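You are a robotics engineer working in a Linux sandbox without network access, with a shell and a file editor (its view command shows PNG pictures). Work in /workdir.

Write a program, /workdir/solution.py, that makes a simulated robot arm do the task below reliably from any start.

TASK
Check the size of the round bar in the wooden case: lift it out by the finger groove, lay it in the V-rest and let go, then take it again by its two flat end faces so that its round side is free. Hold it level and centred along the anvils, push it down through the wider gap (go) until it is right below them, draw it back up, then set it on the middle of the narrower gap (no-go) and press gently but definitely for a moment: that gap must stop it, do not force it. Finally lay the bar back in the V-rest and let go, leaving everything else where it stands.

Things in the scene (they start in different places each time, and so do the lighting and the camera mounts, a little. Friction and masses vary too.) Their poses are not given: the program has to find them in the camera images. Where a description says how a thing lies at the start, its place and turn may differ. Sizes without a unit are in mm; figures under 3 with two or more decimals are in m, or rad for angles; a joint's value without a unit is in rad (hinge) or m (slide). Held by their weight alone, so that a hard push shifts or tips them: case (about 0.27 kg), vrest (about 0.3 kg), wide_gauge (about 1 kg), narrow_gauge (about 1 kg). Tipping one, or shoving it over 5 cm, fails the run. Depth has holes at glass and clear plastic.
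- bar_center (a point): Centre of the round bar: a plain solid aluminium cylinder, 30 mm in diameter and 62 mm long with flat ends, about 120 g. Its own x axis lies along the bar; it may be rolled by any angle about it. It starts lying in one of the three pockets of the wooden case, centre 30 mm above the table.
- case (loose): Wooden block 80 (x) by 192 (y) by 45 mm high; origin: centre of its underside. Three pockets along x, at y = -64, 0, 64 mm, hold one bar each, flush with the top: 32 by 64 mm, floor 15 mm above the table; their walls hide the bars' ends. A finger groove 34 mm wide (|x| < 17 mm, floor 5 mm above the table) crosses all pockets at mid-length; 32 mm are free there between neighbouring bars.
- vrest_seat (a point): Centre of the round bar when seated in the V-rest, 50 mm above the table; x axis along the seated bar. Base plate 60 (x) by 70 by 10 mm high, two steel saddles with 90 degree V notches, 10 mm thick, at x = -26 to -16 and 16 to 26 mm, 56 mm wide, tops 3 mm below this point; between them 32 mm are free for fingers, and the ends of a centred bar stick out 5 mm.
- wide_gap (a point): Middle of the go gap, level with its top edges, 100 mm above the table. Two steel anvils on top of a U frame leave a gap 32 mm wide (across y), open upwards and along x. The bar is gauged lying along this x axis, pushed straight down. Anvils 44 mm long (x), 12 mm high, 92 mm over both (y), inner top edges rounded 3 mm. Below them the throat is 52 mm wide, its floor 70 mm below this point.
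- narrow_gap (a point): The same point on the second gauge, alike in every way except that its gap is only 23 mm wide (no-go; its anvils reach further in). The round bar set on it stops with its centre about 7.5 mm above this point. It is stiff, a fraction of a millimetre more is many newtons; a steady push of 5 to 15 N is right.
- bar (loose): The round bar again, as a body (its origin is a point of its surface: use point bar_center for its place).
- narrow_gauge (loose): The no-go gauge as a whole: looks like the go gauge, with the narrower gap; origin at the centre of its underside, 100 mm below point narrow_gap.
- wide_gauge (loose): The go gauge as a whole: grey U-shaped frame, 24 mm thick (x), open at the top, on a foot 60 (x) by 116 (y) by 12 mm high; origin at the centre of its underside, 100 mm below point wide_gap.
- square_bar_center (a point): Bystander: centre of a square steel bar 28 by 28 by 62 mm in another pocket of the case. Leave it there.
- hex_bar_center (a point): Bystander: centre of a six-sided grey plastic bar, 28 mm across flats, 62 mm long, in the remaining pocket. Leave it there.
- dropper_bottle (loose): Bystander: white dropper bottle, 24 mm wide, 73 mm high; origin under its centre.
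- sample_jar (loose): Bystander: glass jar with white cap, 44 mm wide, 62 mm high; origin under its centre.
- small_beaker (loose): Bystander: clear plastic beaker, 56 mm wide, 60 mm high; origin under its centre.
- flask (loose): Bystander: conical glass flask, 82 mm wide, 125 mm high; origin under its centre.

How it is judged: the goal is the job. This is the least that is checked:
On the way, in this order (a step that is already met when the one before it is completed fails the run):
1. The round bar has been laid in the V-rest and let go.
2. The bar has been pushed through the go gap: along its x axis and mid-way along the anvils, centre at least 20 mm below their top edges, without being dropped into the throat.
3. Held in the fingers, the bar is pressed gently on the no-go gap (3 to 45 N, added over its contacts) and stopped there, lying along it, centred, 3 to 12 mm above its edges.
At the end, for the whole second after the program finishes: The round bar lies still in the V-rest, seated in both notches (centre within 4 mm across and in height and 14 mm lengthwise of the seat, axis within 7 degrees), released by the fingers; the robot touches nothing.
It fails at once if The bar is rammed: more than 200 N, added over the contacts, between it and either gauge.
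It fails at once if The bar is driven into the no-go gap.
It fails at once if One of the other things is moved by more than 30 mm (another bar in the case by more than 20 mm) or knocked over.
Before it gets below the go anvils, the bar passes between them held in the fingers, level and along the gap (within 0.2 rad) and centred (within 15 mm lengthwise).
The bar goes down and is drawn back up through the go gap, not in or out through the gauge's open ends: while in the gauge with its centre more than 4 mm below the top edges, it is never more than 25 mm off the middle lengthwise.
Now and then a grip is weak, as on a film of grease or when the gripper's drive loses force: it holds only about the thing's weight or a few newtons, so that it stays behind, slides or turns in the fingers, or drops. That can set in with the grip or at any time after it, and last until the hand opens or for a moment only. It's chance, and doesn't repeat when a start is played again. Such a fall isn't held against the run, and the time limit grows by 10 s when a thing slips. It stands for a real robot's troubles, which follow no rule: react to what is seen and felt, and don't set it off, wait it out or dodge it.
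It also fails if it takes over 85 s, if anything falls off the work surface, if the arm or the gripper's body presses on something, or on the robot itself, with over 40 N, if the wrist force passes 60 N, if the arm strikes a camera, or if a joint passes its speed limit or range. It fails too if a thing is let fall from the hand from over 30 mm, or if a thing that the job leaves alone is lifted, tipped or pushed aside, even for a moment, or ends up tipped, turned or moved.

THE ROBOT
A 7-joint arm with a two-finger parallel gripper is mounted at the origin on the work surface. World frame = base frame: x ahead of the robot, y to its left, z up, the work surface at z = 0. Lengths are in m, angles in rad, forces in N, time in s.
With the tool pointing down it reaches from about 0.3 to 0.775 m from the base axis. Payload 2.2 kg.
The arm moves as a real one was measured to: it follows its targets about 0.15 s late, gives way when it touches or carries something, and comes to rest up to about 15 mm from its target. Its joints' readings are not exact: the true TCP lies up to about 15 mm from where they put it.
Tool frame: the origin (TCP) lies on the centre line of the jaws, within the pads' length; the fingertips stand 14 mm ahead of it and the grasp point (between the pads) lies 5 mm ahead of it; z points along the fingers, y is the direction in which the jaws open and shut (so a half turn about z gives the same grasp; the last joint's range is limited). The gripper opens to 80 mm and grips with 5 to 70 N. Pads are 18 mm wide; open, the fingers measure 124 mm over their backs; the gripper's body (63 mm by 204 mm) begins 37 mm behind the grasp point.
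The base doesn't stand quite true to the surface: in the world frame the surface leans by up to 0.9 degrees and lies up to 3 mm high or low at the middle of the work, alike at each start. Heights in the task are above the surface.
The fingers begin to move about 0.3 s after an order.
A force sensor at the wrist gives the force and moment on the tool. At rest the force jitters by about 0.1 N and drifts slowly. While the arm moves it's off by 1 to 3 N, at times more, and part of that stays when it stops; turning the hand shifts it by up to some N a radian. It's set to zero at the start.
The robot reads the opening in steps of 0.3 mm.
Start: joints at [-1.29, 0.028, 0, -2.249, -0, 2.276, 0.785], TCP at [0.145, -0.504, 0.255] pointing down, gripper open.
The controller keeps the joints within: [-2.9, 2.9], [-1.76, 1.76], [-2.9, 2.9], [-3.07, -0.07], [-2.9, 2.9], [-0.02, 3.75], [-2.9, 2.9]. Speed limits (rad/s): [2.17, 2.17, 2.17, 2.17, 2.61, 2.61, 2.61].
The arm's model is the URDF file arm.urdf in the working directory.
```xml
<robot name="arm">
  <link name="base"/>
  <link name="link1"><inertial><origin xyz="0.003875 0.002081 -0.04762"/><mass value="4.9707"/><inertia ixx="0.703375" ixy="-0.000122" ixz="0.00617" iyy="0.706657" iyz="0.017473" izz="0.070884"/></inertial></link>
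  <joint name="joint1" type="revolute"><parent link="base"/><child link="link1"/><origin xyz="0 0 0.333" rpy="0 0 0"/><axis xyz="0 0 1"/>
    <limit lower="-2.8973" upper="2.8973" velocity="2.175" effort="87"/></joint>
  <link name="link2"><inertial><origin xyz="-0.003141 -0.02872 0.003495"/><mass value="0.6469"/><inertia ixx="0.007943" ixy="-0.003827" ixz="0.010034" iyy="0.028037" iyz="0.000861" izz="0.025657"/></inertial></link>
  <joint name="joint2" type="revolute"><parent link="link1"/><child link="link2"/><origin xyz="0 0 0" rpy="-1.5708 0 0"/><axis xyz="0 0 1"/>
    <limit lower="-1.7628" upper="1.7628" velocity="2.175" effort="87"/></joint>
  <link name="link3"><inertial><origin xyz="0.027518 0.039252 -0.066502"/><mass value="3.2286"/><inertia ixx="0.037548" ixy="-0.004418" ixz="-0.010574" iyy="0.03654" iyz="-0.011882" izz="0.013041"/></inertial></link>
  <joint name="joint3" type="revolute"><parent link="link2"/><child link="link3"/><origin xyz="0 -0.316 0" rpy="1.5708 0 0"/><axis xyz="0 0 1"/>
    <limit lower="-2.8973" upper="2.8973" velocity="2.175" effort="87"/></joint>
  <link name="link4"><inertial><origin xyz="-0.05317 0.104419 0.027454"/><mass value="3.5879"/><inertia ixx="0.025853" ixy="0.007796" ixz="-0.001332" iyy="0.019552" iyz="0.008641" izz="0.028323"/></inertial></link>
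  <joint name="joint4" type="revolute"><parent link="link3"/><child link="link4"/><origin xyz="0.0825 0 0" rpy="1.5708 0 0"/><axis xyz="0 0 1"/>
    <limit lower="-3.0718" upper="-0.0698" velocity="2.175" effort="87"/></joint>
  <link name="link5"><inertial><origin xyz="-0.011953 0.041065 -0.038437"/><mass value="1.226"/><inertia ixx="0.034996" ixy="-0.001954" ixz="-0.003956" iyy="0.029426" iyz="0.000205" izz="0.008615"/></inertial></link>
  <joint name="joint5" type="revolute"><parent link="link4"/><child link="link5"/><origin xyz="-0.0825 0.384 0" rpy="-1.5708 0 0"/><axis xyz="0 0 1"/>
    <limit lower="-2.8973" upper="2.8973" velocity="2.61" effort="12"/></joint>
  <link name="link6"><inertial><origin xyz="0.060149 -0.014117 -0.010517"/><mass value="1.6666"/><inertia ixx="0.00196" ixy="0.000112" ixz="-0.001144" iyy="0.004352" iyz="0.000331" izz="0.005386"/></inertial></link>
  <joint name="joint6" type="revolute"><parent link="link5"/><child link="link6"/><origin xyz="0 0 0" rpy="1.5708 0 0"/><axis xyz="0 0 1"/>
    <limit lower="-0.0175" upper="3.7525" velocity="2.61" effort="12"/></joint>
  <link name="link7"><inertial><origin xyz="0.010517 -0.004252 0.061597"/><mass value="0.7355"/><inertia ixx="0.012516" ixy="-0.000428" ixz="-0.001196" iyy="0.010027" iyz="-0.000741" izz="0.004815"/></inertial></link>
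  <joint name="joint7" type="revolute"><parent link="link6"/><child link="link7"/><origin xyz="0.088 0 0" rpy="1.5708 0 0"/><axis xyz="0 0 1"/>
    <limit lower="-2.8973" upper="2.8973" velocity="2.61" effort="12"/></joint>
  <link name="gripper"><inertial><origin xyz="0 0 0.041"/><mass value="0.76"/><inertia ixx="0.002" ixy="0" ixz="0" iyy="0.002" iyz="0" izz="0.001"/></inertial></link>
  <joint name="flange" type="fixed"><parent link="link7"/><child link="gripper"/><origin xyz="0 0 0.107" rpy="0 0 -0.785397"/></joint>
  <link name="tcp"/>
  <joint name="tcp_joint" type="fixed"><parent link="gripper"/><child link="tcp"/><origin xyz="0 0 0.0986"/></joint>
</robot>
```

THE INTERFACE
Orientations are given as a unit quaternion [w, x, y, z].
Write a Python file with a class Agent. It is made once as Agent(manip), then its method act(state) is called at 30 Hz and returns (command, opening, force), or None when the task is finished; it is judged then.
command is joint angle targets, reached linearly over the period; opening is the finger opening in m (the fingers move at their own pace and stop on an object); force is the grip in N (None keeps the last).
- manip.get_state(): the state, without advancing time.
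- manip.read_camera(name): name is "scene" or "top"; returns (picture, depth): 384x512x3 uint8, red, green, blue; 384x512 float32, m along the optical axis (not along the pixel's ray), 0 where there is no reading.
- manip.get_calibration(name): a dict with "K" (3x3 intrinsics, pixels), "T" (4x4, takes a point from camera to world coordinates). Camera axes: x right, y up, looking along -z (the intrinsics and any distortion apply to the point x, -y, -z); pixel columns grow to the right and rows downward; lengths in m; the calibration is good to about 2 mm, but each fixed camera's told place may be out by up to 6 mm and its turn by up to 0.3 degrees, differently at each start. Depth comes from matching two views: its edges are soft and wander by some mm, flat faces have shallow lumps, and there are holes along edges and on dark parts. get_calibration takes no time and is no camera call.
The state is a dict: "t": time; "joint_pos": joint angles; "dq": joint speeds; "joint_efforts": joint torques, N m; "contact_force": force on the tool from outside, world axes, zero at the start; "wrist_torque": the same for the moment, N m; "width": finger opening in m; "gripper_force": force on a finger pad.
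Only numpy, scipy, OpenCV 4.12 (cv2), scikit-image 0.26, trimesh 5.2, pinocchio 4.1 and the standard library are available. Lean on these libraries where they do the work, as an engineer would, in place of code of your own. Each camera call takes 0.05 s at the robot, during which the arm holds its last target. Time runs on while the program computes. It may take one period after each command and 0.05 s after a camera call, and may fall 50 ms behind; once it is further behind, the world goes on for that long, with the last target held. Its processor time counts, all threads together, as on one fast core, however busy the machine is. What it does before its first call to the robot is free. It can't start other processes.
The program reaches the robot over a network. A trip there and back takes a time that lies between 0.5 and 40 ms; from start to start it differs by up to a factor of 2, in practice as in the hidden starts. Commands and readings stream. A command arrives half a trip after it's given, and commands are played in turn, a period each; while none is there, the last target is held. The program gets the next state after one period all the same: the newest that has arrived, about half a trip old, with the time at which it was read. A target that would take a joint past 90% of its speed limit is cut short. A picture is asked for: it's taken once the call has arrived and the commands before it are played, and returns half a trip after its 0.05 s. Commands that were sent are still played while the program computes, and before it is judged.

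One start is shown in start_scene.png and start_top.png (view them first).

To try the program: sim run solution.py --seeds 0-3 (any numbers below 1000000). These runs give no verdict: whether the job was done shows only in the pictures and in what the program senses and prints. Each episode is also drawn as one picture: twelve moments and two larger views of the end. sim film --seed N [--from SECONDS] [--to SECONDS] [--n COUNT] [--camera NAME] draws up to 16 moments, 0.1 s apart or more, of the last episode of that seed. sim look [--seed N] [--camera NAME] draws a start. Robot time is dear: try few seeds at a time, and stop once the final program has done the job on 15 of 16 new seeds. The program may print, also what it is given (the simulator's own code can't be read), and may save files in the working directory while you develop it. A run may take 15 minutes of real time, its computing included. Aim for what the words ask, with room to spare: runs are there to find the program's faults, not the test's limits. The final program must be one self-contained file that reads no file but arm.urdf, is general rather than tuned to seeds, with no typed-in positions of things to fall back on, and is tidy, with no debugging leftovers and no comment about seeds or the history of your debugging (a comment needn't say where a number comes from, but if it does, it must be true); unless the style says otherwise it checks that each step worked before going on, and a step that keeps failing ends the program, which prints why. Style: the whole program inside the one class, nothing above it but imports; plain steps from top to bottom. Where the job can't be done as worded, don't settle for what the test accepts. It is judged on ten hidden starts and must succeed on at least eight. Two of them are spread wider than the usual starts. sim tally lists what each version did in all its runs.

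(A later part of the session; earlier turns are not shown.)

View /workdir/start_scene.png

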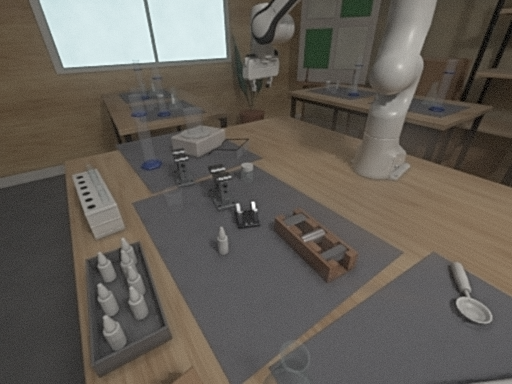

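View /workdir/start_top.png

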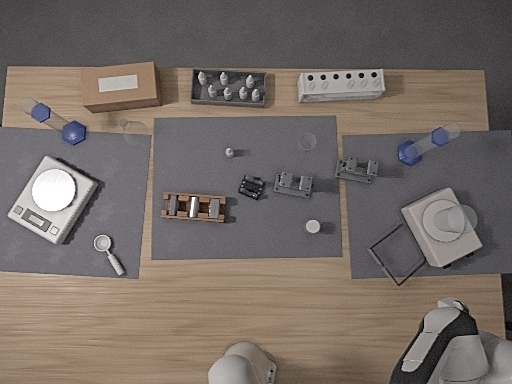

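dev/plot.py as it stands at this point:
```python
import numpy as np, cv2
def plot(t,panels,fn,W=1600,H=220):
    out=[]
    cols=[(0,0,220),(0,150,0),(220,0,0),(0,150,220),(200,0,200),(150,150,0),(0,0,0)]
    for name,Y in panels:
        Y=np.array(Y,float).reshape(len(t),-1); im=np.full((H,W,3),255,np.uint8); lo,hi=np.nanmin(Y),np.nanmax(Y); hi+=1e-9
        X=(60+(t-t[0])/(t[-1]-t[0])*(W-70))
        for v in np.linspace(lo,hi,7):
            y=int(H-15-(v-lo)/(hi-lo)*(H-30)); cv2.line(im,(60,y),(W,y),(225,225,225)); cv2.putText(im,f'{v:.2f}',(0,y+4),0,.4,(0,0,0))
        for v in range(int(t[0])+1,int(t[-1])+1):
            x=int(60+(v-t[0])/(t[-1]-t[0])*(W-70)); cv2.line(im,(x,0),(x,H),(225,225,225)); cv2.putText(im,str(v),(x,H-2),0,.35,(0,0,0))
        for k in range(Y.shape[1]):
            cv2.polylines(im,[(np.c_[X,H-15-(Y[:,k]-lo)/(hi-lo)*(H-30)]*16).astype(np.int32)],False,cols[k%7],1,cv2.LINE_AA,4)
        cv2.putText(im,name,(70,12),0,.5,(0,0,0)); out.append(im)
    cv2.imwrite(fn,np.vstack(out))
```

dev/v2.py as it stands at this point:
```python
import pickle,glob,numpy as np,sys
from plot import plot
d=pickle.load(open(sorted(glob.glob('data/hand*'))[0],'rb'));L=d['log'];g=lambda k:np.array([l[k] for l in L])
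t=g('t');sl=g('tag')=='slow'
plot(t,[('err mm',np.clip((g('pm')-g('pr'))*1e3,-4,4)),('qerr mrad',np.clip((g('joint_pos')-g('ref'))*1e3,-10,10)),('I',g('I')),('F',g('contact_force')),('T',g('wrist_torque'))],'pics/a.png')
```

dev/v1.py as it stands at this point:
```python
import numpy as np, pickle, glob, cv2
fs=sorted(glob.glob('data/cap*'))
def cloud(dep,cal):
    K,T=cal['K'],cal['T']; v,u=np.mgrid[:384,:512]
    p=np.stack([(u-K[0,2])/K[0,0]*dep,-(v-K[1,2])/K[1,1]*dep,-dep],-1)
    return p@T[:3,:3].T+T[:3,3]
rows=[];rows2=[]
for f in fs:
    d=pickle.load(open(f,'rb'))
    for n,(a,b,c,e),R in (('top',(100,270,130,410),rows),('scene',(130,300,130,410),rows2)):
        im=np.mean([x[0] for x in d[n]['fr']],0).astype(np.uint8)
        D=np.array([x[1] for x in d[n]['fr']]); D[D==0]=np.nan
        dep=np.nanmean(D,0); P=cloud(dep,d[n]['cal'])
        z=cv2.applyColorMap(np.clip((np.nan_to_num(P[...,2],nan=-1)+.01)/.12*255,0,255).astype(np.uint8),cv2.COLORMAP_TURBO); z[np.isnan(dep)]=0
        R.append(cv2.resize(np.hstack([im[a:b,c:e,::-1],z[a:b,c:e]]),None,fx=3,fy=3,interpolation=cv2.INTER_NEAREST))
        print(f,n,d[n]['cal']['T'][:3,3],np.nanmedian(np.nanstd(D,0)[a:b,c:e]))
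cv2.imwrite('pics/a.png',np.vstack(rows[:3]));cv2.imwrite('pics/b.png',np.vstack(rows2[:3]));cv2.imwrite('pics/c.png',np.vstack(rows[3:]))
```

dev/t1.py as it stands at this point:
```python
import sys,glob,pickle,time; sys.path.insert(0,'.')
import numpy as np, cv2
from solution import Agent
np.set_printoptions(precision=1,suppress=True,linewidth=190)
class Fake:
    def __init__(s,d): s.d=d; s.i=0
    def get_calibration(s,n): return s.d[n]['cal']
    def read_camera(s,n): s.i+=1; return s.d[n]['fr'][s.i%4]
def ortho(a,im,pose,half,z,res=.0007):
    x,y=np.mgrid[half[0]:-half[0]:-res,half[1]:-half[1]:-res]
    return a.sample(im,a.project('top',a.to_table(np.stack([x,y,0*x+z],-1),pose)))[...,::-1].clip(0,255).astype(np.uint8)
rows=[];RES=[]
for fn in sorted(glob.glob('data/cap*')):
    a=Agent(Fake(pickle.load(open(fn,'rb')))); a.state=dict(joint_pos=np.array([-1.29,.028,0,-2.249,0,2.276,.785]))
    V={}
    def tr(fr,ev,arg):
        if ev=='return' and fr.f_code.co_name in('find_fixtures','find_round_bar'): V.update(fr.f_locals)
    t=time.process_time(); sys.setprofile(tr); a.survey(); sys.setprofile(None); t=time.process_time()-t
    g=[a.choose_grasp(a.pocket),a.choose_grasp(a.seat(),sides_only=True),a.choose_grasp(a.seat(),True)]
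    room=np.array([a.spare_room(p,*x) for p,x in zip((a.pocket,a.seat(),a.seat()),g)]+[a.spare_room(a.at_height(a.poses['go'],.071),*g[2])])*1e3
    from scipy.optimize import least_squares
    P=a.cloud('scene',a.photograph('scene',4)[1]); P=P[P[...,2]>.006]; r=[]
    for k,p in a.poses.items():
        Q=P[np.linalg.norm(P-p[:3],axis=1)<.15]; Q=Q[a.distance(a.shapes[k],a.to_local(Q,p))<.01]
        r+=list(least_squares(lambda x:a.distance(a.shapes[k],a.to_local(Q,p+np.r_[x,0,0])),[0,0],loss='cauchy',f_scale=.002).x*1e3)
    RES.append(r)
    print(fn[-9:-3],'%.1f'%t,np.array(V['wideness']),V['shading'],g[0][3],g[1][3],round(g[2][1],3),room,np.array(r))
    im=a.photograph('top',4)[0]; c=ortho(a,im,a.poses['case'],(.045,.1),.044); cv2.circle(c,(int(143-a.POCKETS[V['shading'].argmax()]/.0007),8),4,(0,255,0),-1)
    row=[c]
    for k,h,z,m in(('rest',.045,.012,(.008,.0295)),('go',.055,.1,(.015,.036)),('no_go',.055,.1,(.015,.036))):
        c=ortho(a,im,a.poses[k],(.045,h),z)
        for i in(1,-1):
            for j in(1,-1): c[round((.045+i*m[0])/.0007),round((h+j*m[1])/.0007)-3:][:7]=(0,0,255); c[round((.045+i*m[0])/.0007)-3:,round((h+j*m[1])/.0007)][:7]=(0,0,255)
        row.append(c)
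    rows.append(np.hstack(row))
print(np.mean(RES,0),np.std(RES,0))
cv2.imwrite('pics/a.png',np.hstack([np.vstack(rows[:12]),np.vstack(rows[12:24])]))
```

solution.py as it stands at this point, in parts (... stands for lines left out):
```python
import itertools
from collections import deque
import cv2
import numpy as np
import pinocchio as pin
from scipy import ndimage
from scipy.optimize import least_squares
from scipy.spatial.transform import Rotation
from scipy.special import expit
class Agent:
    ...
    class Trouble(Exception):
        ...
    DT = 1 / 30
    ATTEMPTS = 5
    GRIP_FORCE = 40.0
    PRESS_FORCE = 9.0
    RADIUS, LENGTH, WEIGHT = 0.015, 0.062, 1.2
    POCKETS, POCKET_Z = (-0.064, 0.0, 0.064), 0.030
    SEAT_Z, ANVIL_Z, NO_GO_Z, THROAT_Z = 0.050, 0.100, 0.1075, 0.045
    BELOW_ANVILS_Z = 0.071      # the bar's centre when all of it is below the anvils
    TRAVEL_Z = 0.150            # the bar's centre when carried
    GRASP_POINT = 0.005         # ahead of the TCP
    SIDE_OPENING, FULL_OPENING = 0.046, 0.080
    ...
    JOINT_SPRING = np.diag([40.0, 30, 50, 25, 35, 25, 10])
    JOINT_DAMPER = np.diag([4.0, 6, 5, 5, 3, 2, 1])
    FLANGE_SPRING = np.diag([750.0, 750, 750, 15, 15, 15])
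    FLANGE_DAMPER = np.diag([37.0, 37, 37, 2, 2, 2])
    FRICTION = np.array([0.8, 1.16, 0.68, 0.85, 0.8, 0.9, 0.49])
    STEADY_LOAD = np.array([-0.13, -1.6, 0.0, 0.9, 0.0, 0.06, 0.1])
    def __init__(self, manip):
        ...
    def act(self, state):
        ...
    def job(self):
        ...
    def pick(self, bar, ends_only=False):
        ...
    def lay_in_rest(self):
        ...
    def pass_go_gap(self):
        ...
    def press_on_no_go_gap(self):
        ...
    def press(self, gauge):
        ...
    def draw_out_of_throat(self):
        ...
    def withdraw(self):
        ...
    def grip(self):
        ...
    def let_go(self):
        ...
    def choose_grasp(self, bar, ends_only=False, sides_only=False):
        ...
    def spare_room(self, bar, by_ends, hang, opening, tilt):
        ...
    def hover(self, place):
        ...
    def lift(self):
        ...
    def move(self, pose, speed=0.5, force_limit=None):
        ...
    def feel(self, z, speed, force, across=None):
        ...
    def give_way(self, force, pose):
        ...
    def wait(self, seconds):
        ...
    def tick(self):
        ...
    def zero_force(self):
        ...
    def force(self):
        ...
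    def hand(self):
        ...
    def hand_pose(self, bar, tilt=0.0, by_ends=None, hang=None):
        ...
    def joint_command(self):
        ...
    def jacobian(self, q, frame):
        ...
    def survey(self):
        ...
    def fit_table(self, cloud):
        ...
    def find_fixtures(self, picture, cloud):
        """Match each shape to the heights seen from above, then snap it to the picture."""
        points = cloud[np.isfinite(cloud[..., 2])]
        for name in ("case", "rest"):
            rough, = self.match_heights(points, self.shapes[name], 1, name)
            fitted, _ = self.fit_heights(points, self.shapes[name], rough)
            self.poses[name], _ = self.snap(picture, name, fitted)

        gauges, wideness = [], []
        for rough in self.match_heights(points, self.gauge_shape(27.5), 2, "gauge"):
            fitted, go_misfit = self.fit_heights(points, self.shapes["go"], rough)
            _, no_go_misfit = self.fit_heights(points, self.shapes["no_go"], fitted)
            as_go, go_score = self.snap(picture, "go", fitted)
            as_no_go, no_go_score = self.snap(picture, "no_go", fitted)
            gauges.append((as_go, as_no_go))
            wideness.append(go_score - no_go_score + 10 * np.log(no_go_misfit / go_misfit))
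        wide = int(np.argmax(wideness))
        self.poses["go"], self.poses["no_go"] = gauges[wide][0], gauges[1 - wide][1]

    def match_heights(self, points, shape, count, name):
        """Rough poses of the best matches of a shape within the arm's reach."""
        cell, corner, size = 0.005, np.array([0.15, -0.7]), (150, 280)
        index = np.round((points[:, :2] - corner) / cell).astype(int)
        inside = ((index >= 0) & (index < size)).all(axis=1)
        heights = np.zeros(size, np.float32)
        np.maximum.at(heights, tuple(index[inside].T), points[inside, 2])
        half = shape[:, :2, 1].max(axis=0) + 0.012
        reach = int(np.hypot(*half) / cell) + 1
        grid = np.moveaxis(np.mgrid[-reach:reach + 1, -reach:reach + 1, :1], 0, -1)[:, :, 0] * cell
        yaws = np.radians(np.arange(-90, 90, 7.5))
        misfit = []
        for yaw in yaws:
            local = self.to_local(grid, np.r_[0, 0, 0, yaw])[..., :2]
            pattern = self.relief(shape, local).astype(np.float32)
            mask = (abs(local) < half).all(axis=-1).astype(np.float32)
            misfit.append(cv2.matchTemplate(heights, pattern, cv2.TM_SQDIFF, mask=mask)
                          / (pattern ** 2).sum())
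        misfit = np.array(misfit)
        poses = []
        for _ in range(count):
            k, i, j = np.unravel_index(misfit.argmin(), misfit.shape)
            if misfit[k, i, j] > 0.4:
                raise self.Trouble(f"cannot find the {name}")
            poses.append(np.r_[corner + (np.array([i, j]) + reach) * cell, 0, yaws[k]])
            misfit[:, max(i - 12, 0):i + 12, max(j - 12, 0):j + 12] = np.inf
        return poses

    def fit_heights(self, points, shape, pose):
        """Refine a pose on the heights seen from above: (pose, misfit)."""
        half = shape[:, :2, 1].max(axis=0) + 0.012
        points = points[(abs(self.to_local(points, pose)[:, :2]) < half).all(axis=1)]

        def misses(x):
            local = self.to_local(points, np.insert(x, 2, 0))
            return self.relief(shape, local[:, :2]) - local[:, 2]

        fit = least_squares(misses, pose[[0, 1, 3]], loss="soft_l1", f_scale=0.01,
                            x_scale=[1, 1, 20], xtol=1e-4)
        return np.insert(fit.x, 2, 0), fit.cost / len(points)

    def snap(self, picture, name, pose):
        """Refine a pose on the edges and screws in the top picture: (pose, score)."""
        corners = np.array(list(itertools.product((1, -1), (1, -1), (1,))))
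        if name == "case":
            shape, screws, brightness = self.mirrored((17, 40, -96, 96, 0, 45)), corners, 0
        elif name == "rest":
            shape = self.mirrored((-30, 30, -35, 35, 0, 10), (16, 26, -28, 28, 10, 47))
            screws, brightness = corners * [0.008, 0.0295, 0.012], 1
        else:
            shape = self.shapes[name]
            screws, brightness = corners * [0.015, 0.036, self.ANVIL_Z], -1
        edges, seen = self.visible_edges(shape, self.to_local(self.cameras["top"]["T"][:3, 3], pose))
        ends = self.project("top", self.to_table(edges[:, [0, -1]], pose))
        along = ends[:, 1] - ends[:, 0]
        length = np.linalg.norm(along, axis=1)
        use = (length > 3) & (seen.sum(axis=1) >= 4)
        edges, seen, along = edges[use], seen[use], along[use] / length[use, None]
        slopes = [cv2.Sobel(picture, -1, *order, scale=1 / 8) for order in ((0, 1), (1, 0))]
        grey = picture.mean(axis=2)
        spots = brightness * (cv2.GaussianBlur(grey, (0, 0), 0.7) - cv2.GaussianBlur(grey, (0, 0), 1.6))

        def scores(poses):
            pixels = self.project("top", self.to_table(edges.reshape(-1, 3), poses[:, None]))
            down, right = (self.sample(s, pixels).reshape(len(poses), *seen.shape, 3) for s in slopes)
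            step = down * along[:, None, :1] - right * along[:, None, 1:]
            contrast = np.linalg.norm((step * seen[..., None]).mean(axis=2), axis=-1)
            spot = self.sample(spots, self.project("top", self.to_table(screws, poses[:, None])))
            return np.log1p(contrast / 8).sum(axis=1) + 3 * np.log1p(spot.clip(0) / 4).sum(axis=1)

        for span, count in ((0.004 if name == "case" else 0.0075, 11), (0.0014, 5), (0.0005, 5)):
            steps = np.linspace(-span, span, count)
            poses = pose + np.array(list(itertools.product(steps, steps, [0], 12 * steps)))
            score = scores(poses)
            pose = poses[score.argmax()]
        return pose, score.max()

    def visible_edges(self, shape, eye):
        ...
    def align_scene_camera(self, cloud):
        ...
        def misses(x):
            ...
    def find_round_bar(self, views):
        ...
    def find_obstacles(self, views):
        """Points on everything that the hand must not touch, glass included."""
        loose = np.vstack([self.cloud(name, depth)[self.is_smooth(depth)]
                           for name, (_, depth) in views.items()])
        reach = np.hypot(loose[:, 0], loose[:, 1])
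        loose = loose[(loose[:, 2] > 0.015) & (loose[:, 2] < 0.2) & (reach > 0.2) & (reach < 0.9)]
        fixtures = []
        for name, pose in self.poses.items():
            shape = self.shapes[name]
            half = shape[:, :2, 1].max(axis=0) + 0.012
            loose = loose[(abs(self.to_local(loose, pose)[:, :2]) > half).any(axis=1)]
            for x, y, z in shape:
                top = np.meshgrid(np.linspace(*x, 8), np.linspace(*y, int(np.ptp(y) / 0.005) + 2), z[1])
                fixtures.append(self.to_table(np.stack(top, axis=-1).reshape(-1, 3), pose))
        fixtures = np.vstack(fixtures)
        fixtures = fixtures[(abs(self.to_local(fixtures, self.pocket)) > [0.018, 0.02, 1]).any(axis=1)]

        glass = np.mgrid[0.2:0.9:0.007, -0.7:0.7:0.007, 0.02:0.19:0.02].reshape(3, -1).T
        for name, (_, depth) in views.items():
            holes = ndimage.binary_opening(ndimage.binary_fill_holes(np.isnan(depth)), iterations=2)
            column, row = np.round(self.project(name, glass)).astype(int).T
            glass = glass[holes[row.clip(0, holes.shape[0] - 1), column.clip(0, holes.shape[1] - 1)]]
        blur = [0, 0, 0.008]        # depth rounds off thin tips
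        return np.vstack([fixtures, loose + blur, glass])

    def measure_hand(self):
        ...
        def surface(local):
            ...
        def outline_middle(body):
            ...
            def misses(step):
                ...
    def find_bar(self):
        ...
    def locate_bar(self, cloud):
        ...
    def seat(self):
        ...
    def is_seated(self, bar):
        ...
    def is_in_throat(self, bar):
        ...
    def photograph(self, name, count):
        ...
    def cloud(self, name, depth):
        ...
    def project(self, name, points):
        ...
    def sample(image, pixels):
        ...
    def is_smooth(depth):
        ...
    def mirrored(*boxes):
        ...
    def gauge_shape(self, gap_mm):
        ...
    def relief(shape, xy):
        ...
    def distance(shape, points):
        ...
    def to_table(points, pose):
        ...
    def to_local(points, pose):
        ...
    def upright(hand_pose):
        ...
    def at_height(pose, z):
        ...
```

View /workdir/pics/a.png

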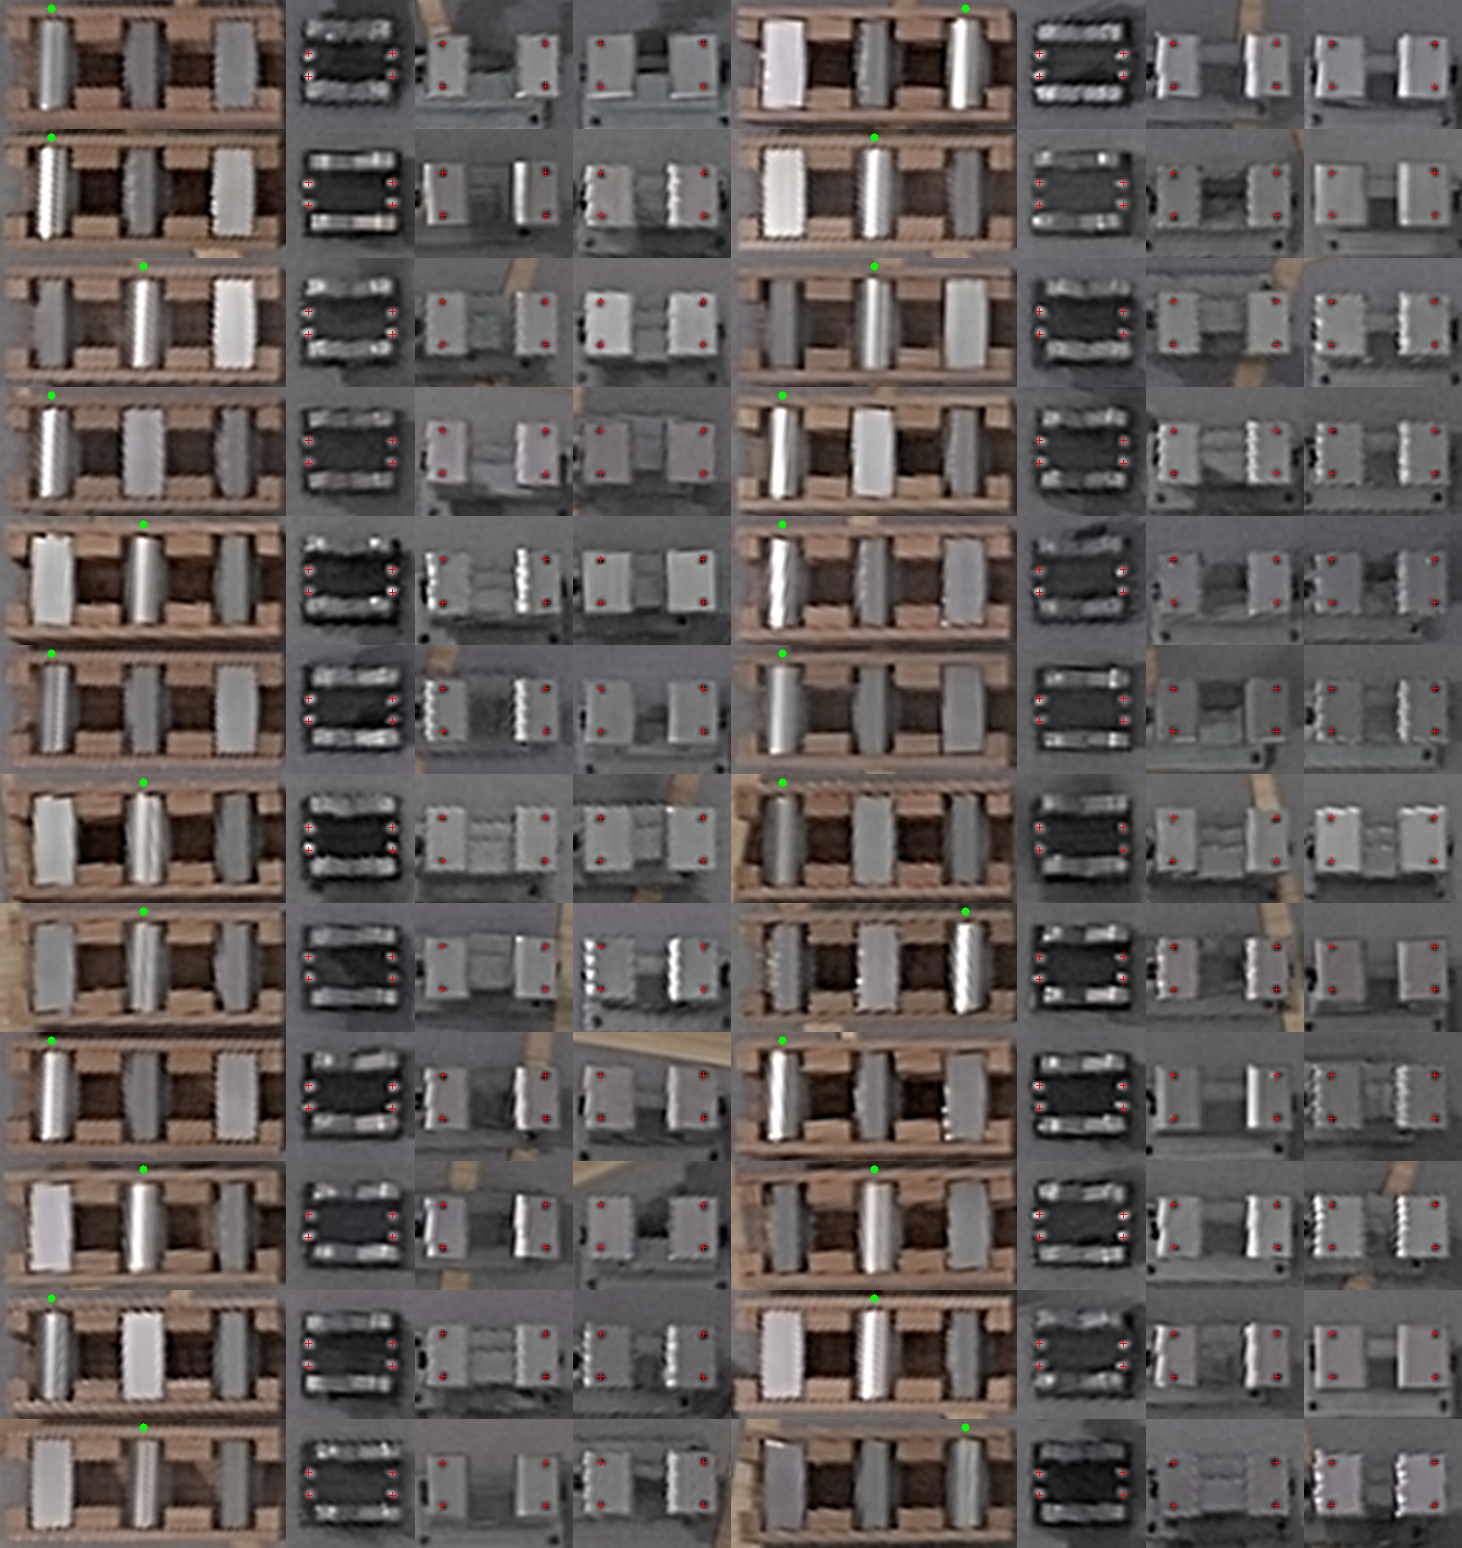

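```bash
cd /workdir; python - <<'E'
s=open('solution.py').read()
s=s.replace('''            shape, screws, brightness = self.mirrored((17, 40, -96, 96, 0, 45)), corners, 0
''','''            shape = self.mirrored((32, 40, -96, 96, 0, 45), (17, 32, 16, 48, 0, 45),
                                  (17, 32, 80, 96, 0, 45))
            screws, brightness = corners, 0
''').replace('0.004 if name == "case" else 0.0075','0.005 if name == "case" else 0.0075')
open('solution.py','w').write(s)
E
cat > dev/t2.py <<'E'
import sys,glob,pickle,time; sys.path.insert(0,'.')
import numpy as np, cv2
from solution import Agent
from plot import plot
class Fake:
    def __init__(s,d): s.d=d; s.i=0
    def get_calibration(s,n): return s.d[n]['cal']
    def read_camera(s,n): s.i+=1; return s.d[n]['fr'][s.i%4]
ims=[];PR={'go':[],'no_go':[]};PD={'go':[],'no_go':[]}
for fn in sorted(glob.glob('data/cap*')):
    a=Agent(Fake(pickle.load(open(fn,'rb')))); a.state=dict(joint_pos=np.array([-1.29,.028,0,-2.249,0,2.276,.785])); a.survey()
    im=np.zeros((230,400,3),np.uint8); px=lambda p:np.round(np.stack([200-p[...,1]*350,(0.9-p[...,0])*350],-1)).astype(np.int32)
    O=a.obstacles[np.argsort(a.obstacles[:,2])]; C=cv2.applyColorMap((O[:,2]/.15*255).clip(0,255).astype(np.uint8),cv2.COLORMAP_TURBO)[:,0]; u=px(O); k=(u>=0).all(1)&(u<[400,230]).all(1); im[u[k,1],u[k,0]]=C[k]
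    for p,e in((a.pocket,0),(a.seat(),0),(a.seat(),1),(a.poses['go'],1)):
        cv2.polylines(im,[px(a.to_table(np.array([[1,1,0],[1,-1,0],[-1,-1,0],[-1,1,0]])*[.0315,.102,0],p+[0,0,0,e*np.pi/2]))],True,(255,255,255))
    cv2.putText(im,fn[-9:-3],(0,15),0,.5,(255,255,255)); ims.append(im)
    pic,dep=a.photograph('top',4)
    for k in PR:
        x,y=np.mgrid[-.018:.018:13j,-.03:.03:61j]; uv=a.project('top',a.to_table(np.stack([x,y,0*x+.099],-1),a.poses[k]))
        PR[k].append(a.sample(pic,uv).mean((0,2))); PD[k].append(np.nanmean(cv2.remap(a.first_cloud[...,2].astype(np.float32),uv.astype(np.float32),None,1),0))
cv2.imwrite('pics/a.png',np.vstack([np.hstack(ims[i:i+4]) for i in range(0,24,4)]))
plot(np.linspace(-30,30,61),[(k,np.array(P[k]).T) for P in(PR,PD) for k in P],'pics/b.png',H=300)
f=lambda p:np.nansum(1-np.clip((np.array(p)-.03)/.07,0,1),1)
print(f(PD['go']).round(1),f(PD['no_go']).round(1),sep='\n')
E
python dev/t2.py 2>/dev/null;
```

View /workdir/pics/a.png

View /workdir/pics/b.png

```text
[31.7 30.3 32.  34.4 35.4 31.  32.8 34.3 32.3 32.  35.3 32.4 33.1 32.3
 33.9 35.6 33.7 33.1 35.5 34.1 37.7 36.9 31.5 36.6]
[25.2 27.4 24.8 21.7 22.  27.8 22.7 26.6 25.2 27.3 22.7 25.9 28.4 25.2
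 27.5 27.1 23.6 27.5 23.7 28.5 22.3 24.2 25.2 24.6]
```

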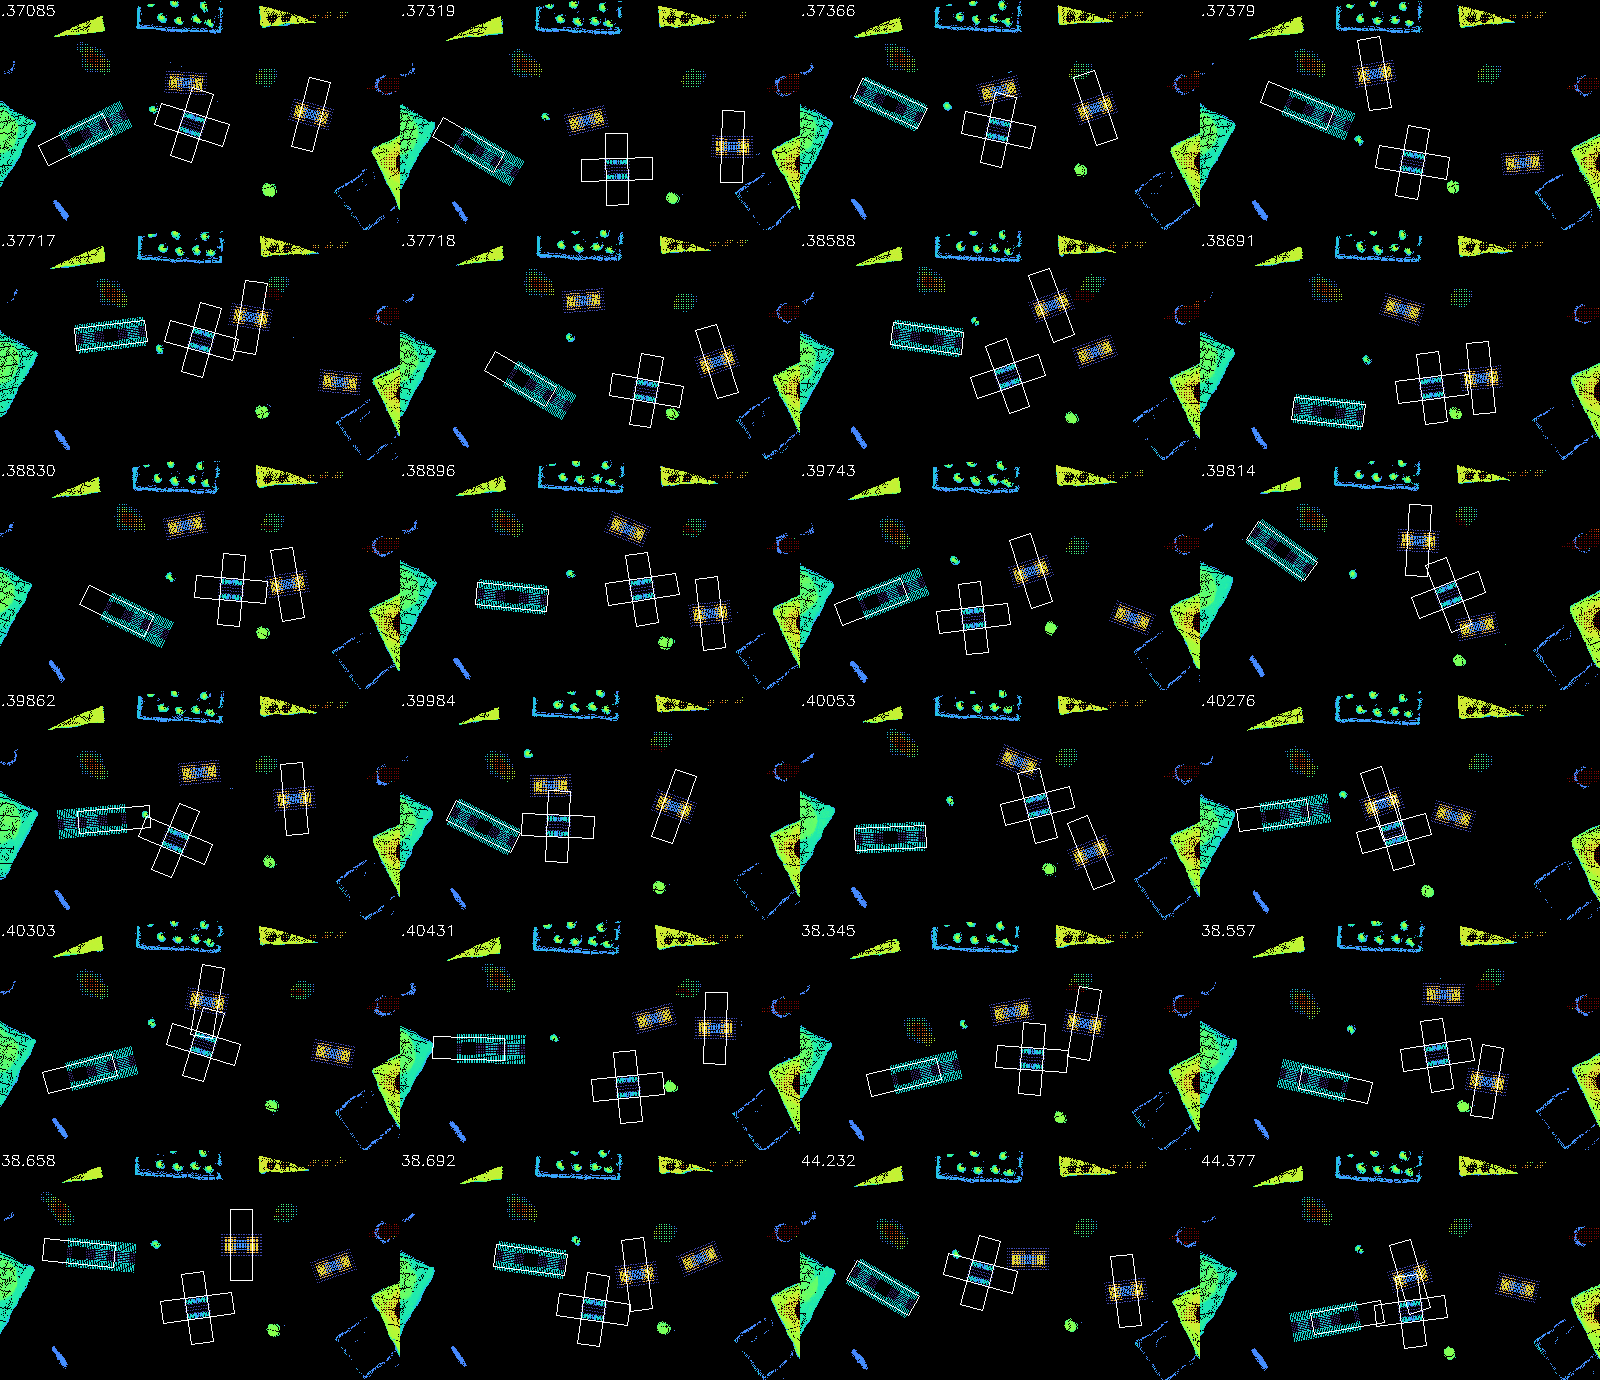

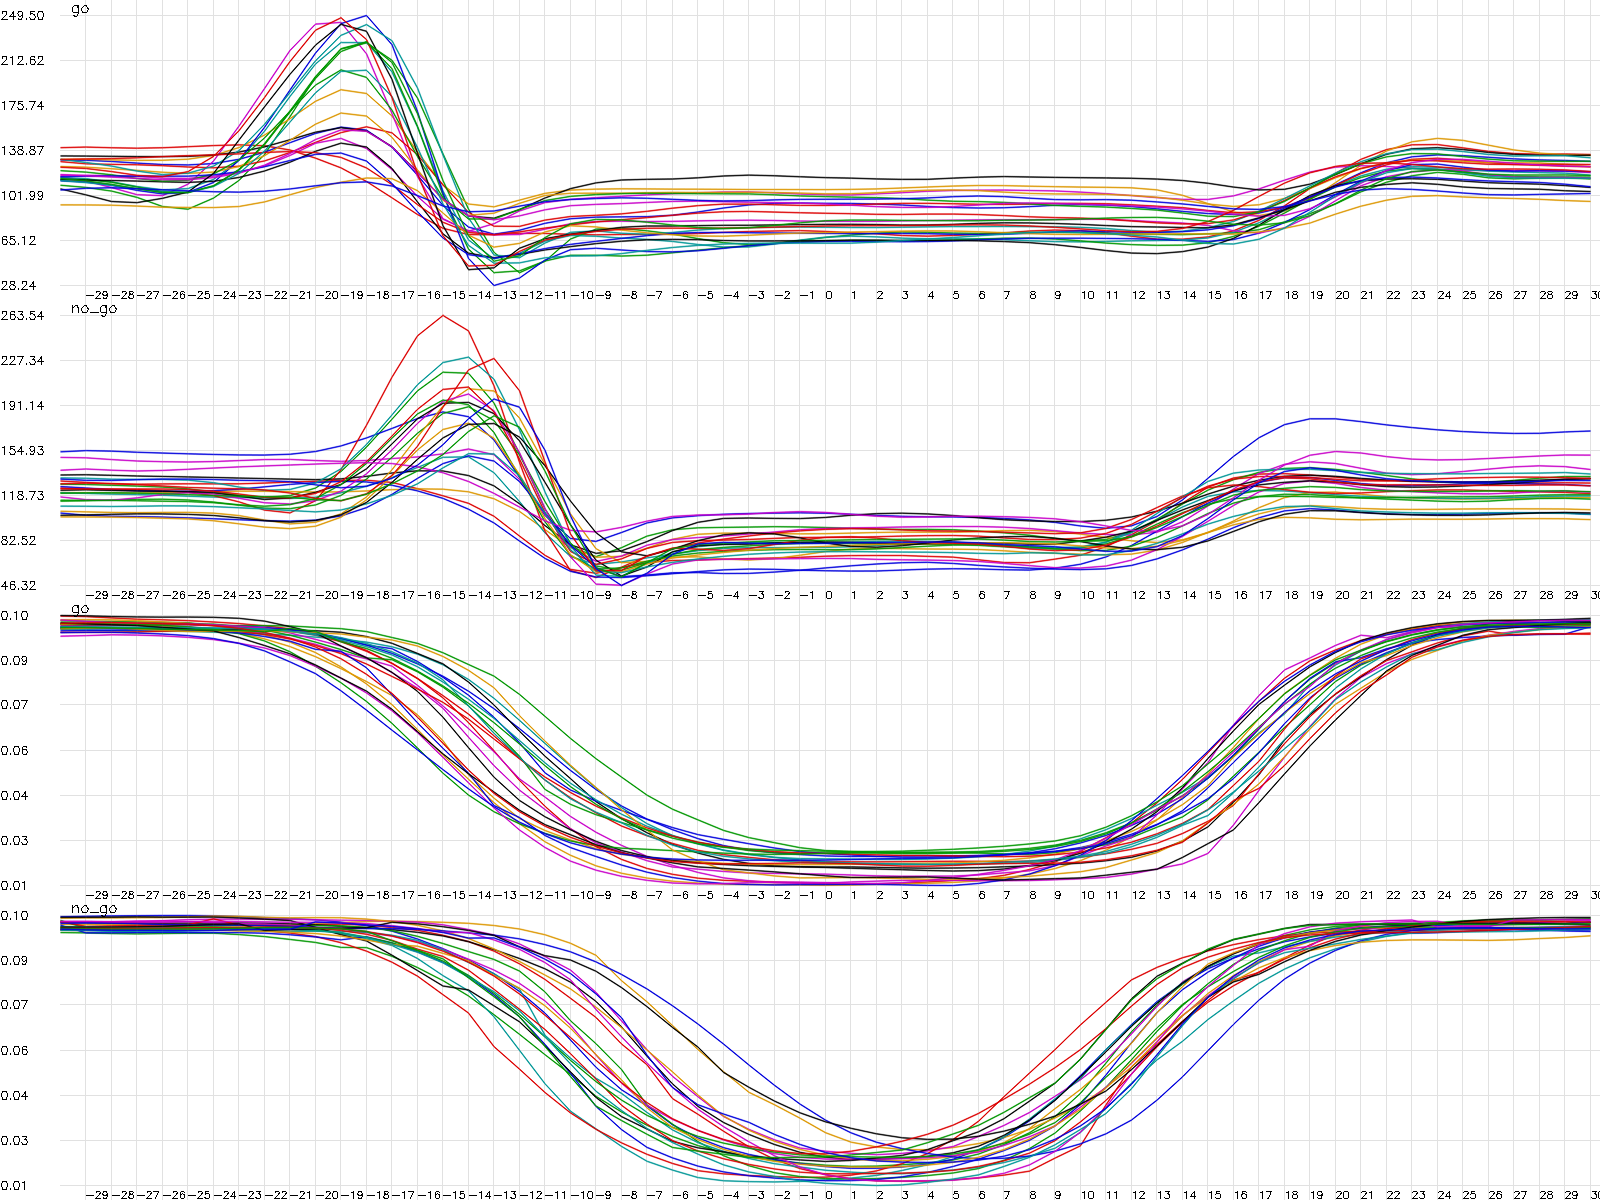

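```bash
cd /workdir; python - <<'E'
s=open('solution.py').read()
a=s.index('        gauges, wideness = [], []'); b=s.index('    def match_heights')
s=s[:a]+'''        gauges = []
        either = self.gauge_shape(27.5)
        for rough in self.match_heights(points, either, 2, "gauge"):
            gauges.append(self.snap(picture, "go", self.fit_heights(points, either, rough)))
        narrow, wide = sorted(gauges, key=lambda pose: self.gap_width(picture, cloud, pose))
        self.poses["go"], self.poses["no_go"] = wide, self.snap(picture, "no_go", narrow)

    def gap_width(self, picture, cloud, pose):
        """A gauge's gap in mm: the mean of what the picture and the heights show."""
        across = np.stack(np.broadcast_arrays(np.linspace(-0.018, 0.018, 13)[:, None],
                                              np.arange(-23, 24) / 1000, self.ANVIL_Z), axis=-1)
        pixels = self.project("top", self.to_table(across, pose))
        slope = np.gradient(self.sample(picture, pixels).mean(axis=(0, 2)))
        by_picture = 30 + slope[30:].argmax() - slope[:17].argmin()
        heights = np.nanmean(self.sample(cloud[..., 2].astype(np.float32), pixels), axis=0)
        by_heights = np.nansum(np.clip((self.ANVIL_Z - heights) / 0.07, 0, 1))
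        return (by_picture + by_heights) / 2

'''+s[b:]
s=s.replace('''            fitted, _ = self.fit_heights(points, self.shapes[name], rough)
            self.poses[name], _ = self.snap(picture, name, fitted)
''','''            fitted = self.fit_heights(points, self.shapes[name], rough)
            self.poses[name] = self.snap(picture, name, fitted)
''').replace('seen from above: (pose, misfit).','seen from above.').replace('return np.insert(fit.x, 2, 0), fit.cost / len(points)','return np.insert(fit.x, 2, 0)').replace('top picture: (pose, score).','top picture.').replace('''            score = scores(poses)
            pose = poses[score.argmax()]
        return pose, score.max()''','''            pose = poses[scores(poses).argmax()]
        return pose''')
a=s.index('        glass = np.mgrid'); b=s.index('        blur = [0, 0, 0.008]')
s=s[:a]+'''        # Glass stands on the table, and leaves holes in the depth of both cameras.
        grid = np.moveaxis(np.mgrid[0.2:0.9:0.007, -0.7:0.7:0.007, 0.02:0.13:0.02], 0, -1)
        glass = np.ones(grid.shape[:-1], bool)
        for name, (_, depth) in views.items():
            holes = ndimage.binary_opening(ndimage.binary_fill_holes(np.isnan(depth)), iterations=2)
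            pixels = np.round(self.project(name, grid)).astype(int)
            glass &= holes[pixels[..., 1].clip(0, len(holes) - 1),
                           pixels[..., 0].clip(0, len(holes.T) - 1)]
        glass = grid[np.logical_and.accumulate(glass, axis=-1)]
'''+s[b:]
open('solution.py','w').write(s)
t=open('dev/t1.py').read()
t=t.replace("np.array(V['wideness'])","np.array([a.gap_width(a.photograph('top',4)[0],a.first_cloud,a.poses[k]) for k in('go','no_go')])")
open('dev/t1.py','w').write(t)
E
python dev/t1.py 2>&1
cat > dev/wrap.py <<'E'
import sys, pickle, numpy as np
sys.path.insert(0,'/workdir')
import solution
np.set_printoptions(precision=1,suppress=True,linewidth=190)
class Agent(solution.Agent):
    TOUCH=False
    def __init__(s,m):
        super().__init__(m); s.log=[]; s.looks=[]
    def act(s,st):
        r=super().act(st)
        if r is None:
            pickle.dump(dict(log=s.log,poses=s.poses,looks=s.looks,first=s.first_cloud.astype('f4'),cams=s.cameras),open('/workdir/data/log_%.4f.pk'%s.manip.get_calibration('top')['T'][0,3],'wb')); print('log %.4f'%s.manip.get_calibration('top')['T'][0,3])
        else: s.log.append(dict(st,hand=s.hand(),target=s.target+s.shift,F=st['contact_force']-s.force_zero,push=s.push,op=s.opening))
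        return r
    def say(s,*a): print('  %.1f'%s.state['t'],*a)
    def measure_hand(s):
        super().measure_hand(); s.say('shift',s.shift[:4]*[1e3,1e3,1e3,57.3])
    def grip(s):
        yield from super().grip(); s.say('grip',s.by_ends,'hang %.3f tilt %.2f w %.1f f %.1f'%(s.hang,s.target[4],s.state['width']*1e3,s.state['gripper_force']),s.force())
    def feel(s,z,speed,force,across=None):
        n=len(s.log); r=yield from super().feel(z,speed,force,across)
        if across is not None:
            F=np.array([l['F'] for l in s.log[max(n-1,0):]]); F=(F[2:]+F[1:-1]+F[:-2])/3 if len(F)>2 else F
            s.say('feel',r,'bar at',(s.to_local(s.hand()[:3],s.at_height(across,0))-[0,0,s.hang])*1e3,'maxF',abs(F).max(0))
        return r
    def press(s,g):
        r=yield from super().press(g); s.say('press',r,(s.to_local(s.hand()[:3],g)-[0,0,s.hang])*1e3,s.force()); return r
    def photograph(s,n,c):
        r=super().photograph(n,c)
        if n=='top': s.looks.append((r[0].astype('u1'),r[1].astype('f4')))
        return r
    def locate_bar(s,*a):
        b=super().locate_bar(*a); s.say('bar',None if b is None else ('pocket' if b is s.pocket else (b*[1e3,1e3,1e3,57.3],'vs seat',s.to_local(b[:3],s.seat())*1e3,round((b[3]-s.seat()[3])*57.3%180)))); return b
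    def job(s):
        yield from super().job()
        if s.TOUCH:
            s.opening=0; s.by_ends=True; s.hang=.014
            p=np.r_[s.to_table(np.r_[0,.031,.1],s.poses['go']),s.poses['go'][3]]
            yield from s.hover(p); yield from s.move(s.hand_pose(p)+[0,0,.012,0,0],speed=.1); yield from s.zero_force()
            yield from s.feel(.1,.012,3); s.say('touch tip z',(s.hand()[2]-.014)*1e3)
E
sed 's/TOUCH=False/TOUCH=True/' dev/wrap.py > dev/wrapt.py; sim run dev/wrapt.py --seeds 0-1
```

```text
.37085 1.9 [33.6 23.7] [1.8 2.6 6.7] 0 0 0.022 [ 3.   5.  -2.  16.7] [-0.1  0.6 -0.2 -1.  -0.2 -0.6 -0.4  0.8]
.37319 1.9 [32.7 26.1] [3.1 4.3 6.9] 0 0 0.009 [ 3.   5.  12.9  6. ] [-0.1  0.1  0.5 -1.3  0.2  0.6 -0.3 -0.1]
.37366 1.9 [33.6 25.5] [3.  7.9 3.4] 0 0 0.022 [ 3.   5.  -2.  16.7] [ 0.2  0.8  0.3 -0.1  0.1  0.  -0.1 -0.3]
.37379 2.0 [34.8 24.4] [3.3 2.9 7.7] 0 0 0.009 [ 3.   5.  12.9  6. ] [-1.  -0.3  1.  -0.9  0.5 -0.1 -0.6  1.6]
.37717 1.9 [34.2 24.1] [2.8 7.2 3.1] 0 0 0.009 [ 3.   5.  12.9  6. ] [ 0.2 -1.3 -0.2 -0.8 -0.1  0.3  0.5  1. ]
.37718 1.9 [32.2 25.5] [1.6 4.2 6.4] 0 0 0.009 [ 3.   5.  12.9  6. ] [ 0.4  0.3  0.4 -1.3 -0.3 -0.7 -0.7  0.8]
.38588 1.9 [34.2 23.9] [3.1 7.2 3.2] 0 0 0.009 [ 3.   5.  12.9  6. ] [-0.5 -0.8  1.9 -1.4 -0.5 -0.1 -0.5  0.3]
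.38691 1.9 [33.9 25. ] [3.6 5.  1.3] 0 -0.26 0.009 [ 3.   5.  12.9  6. ] [-0.1  0.4  1.7 -3.2 -0.8  0.3  0.6 -0.4]
.38830 1.9 [32.4 23.7] [1.5 3.9 7.4] 0 0 0.009 [ 3.   2.4 12.9  6. ] [-0.4  0.4  0.6 -2.5 -0.8 -0.5  1.   0.3]
.38896 1.9 [32.6 25.4] [3.2 7.2 1.7] 0 0 0.009 [ 3.   5.  12.9  6. ] [-0.3 -1.8  1.3 -2.9 -1.1  1.1  0.7 -0.2]
.39743 1.9 [34.7 23.4] [4.7 1.9 7.1] 0 0 0.009 [ 3.   5.  12.9  6. ] [-1.5  4.6 -0.6  0.6  1.2 -0.2 -2.  -2.5]
.39814 1.9 [33.5 25.4] [3.7 7.4 1.8] 0 0 0.022 [ 3.   5.  -2.  16.7] [ 0.4 -0.6  1.2 -1.7 -1.5  0.7 -0.2 -0.2]
.39862 1.9 [33.  25.7] [7.  3.9 2.6] -0.16 0 0.009 [-0.7  5.  12.9  6. ] [ 0.5 -1.2 -0.6 -0.1  0.5 -0.2 -0.5  0.5]
.39984 1.9 [32.7 24.2] [2.4 7.2 1.8] 0 0 0.022 [ 3.   5.  -2.  16.7] [-0.  -0.9 -0.2  0.2 -0.   1.  -0.4  0.4]
.40053 1.9 [33.3 25.6] [3.4 7.1 4.3] 0 0 0.022 [ 3.   5.  -2.  16.7] [ 0.1 -4.7  0.5 -2.6  0.2  1.1 -0.9  0.5]
.40276 1.9 [34.8 26.4] [3.6 2.2 7.9] 0 0 0.022 [ 3.   5.  -2.  16.7] [ 0.2 -1.1  1.2 -2.4 -0.1  0.1 -0.5  0.5]
.40303 1.9 [33.8 24.3] [1.9 3.4 6.1] 0 0 0.022 [ 3.   5.  -2.  16.7] [ 0.3 -1.4  1.  -0.2 -0.3  0.6 -0.6  0.1]
.40431 1.9 [33.3 25.7] [2.4 3.1 7.4] 0 0 0.009 [ 3.   5.  12.9  6. ] [ 0.1 -1.8  0.6 -0.9 -0.4  1.2 -0.2  0.2]
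38.345 1.9 [35.9 25.8] [3.1 1.7 5.9] 0 0 0.009 [3.  5.  7.3 6. ] [ 0.7 -2.7 -0.2 -1.3 -0.6  0.3  0.1  0.3]
38.557 1.8 [33.8 26.2] [6.9 2.4 3.7] 0 0 0.009 [ 3.   5.  12.9  6. ] [-0.2 -1.1  1.  -1.3 -1.1  0.6 -0.7  0.8]
38.658 1.8 [35.3 23.6] [1.9 4.3 7.6] 0 0 0.009 [ 3.   5.  12.9  6. ] [ 0.4  1.3 -0.3 -1.8 -1.   0.8  0.3 -0.4]
38.692 1.8 [34.2 24.2] [2.2 6.9 3.4] 0 0 0.009 [ 3.   5.  12.9  6. ] [-0.2  0.1  0.6 -0.9 -0.4  0.7 -0.1 -0.1]
44.232 1.8 [33.1 24.6] [3.3 7.2 2.1] 0 0 0.009 [ 3.   2.7 12.9  6. ] [-0.7 -1.8  0.4 -0.9 -0.   1.3 -0.7  0.4]
44.377 1.8 [35.1 24.4] [6.  3.4 1.7] 0 0 0.022 [ 3.   5.  -2.  16.7] [-0.2  0.6  0.1 -0.9  0.2  1.  -0.  -1.2]
[-0.1 -0.5  0.5 -1.2 -0.3  0.4 -0.3  0.1] [0.5 1.7 0.7 1.  0.6 0.6 0.6 0.8]
seed 0: ran (59.05 s, 0.9 s of it while the program computed)
  peaks (forces smoothed over 0.04 s; joint_speed as a share of its limit): {'wrist_N': 8.35, 'joint_speed': 0.64}
  printed:
      4.8 shift [-7.1 -1.8  2.4 -0.1]
      7.8 grip False hang 0.005 tilt 0.00 w 29.2 f 40.0 [0.6 0.3 0.2]
      10.5 shift [-7.9 -1.7  4.3 -1.2]
      13.8 feel False bar at [ 1.2  0.4 49.7] maxF [1.2 0.8 4.9]
      17.3 shift [-7.4 -1.6  2.3 -1.2]
      20.2 grip True hang 0.009 tilt 0.00 w 61.8 f 3.8 [ 0.4 -0.2 -0. ]
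    20.7 s: the bar slipped out of the fingers.
      22.5 bar (array([440.1,  20.2,  48.2, 170.2]), 'vs seat', array([-4.9, -0.5, -1.8]), 179)
      23.9 shift [-7.8 -1.6  3.5 -1.1]
      26.8 grip True hang 0.009 tilt 0.00 w 61.8 f 39.8 [-0.   0.1 -0.6]
      29.1 shift [-7.4  0.3  0.1 -1. ]
      33.9 feel True bar at [-0.1 -0.6 72.3] maxF [0.6 1.2 0.6]
      37.1 feel True bar at [  0.1  -0.5 118.1] maxF [0.5 1.3 0.6]
      38.8 shift [-6.5  1.5 -1.9 -1.4]
      43.0 feel False bar at [  0.7  -1.7 106.3] maxF [0.6 1.6 3.5]
      45.0 press True [  0.2  -1.7 105.9] [1.6 0.2 9.1]
      47.2 shift [-7.3 -1.4  2.8 -1.1]
      50.5 feel False bar at [ 0.9  0.4 48.6] maxF [2.1 0.7 6.2]
      53.1 bar (array([441. ,  20.3,  48.2, 170. ]), 'vs seat', array([-4. , -0.3, -1.8]), 179)
    Done: the bar passes the go gap and is stopped by the no-go gap.
      54.9 shift [-7.2  0.1  0.9 -0.5]
      57.7 touch tip z 103.99032317058911
    log 0.3838
seed 1: ran (52.57 s, 0.96 s of it while the program computed)
  peaks (forces smoothed over 0.04 s; joint_speed as a share of its limit): {'wrist_N': 8.3, 'joint_speed': 0.71}
  printed:
      4.9 shift [-4.9 -1.5 -6.  -0.6]
      8.0 grip False hang 0.005 tilt 0.00 w 29.2 f 40.0 [ 0.7 -0.8  0.7]
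      10.9 shift [-3.6 -0.1 -6.9 -0.7]
      14.3 feel False bar at [ 1.2 -0.5 49.6] maxF [0.8 1.3 3.3]
      17.8 shift [-3.6  0.8 -7.9 -0.2]
      20.7 grip True hang 0.009 tilt 0.00 w 61.8 f 39.9 [-0.  -0.2 -0.1]
      23.0 shift [ 1.2  2.2 -9.4  0. ]
      27.8 feel True bar at [-0.2 -0.7 72.6] maxF [0.5 1.1 0.6]
      31.0 feel True bar at [  0.1  -0.2 117.5] maxF [0.7 1.1 0.4]
      32.8 shift [-3.5  1.8 -8.4 -0.6]
      36.8 feel False bar at [  0.7  -1.5 107.7] maxF [0.5 1.7 3.5]
      38.7 press True [  0.4  -1.6 107.3] [3.6 0.1 8.6]
      40.4 shift [-3.7  1.1 -7.2 -0.6]
      43.6 feel False bar at [ 0.6 -0.2 50. ] maxF [1.4 0.9 4.5]
      46.4 bar (array([500.3, -86.5,  48. , 179.8]), 'vs seat', array([-4.6,  3. , -2. ]), 4)
    Done: the bar passes the go gap and is stopped by the no-go gap.
      48.3 shift [  0.4   1.7 -10.2  -0.1]
      51.3 touch tip z 103.06405348842868
    log 0.3663
seed 0 drawn, picture: /workdir/pics/film_31_0.png
seed 1 drawn, picture: /workdir/pics/film_31_1.png
2 run
```

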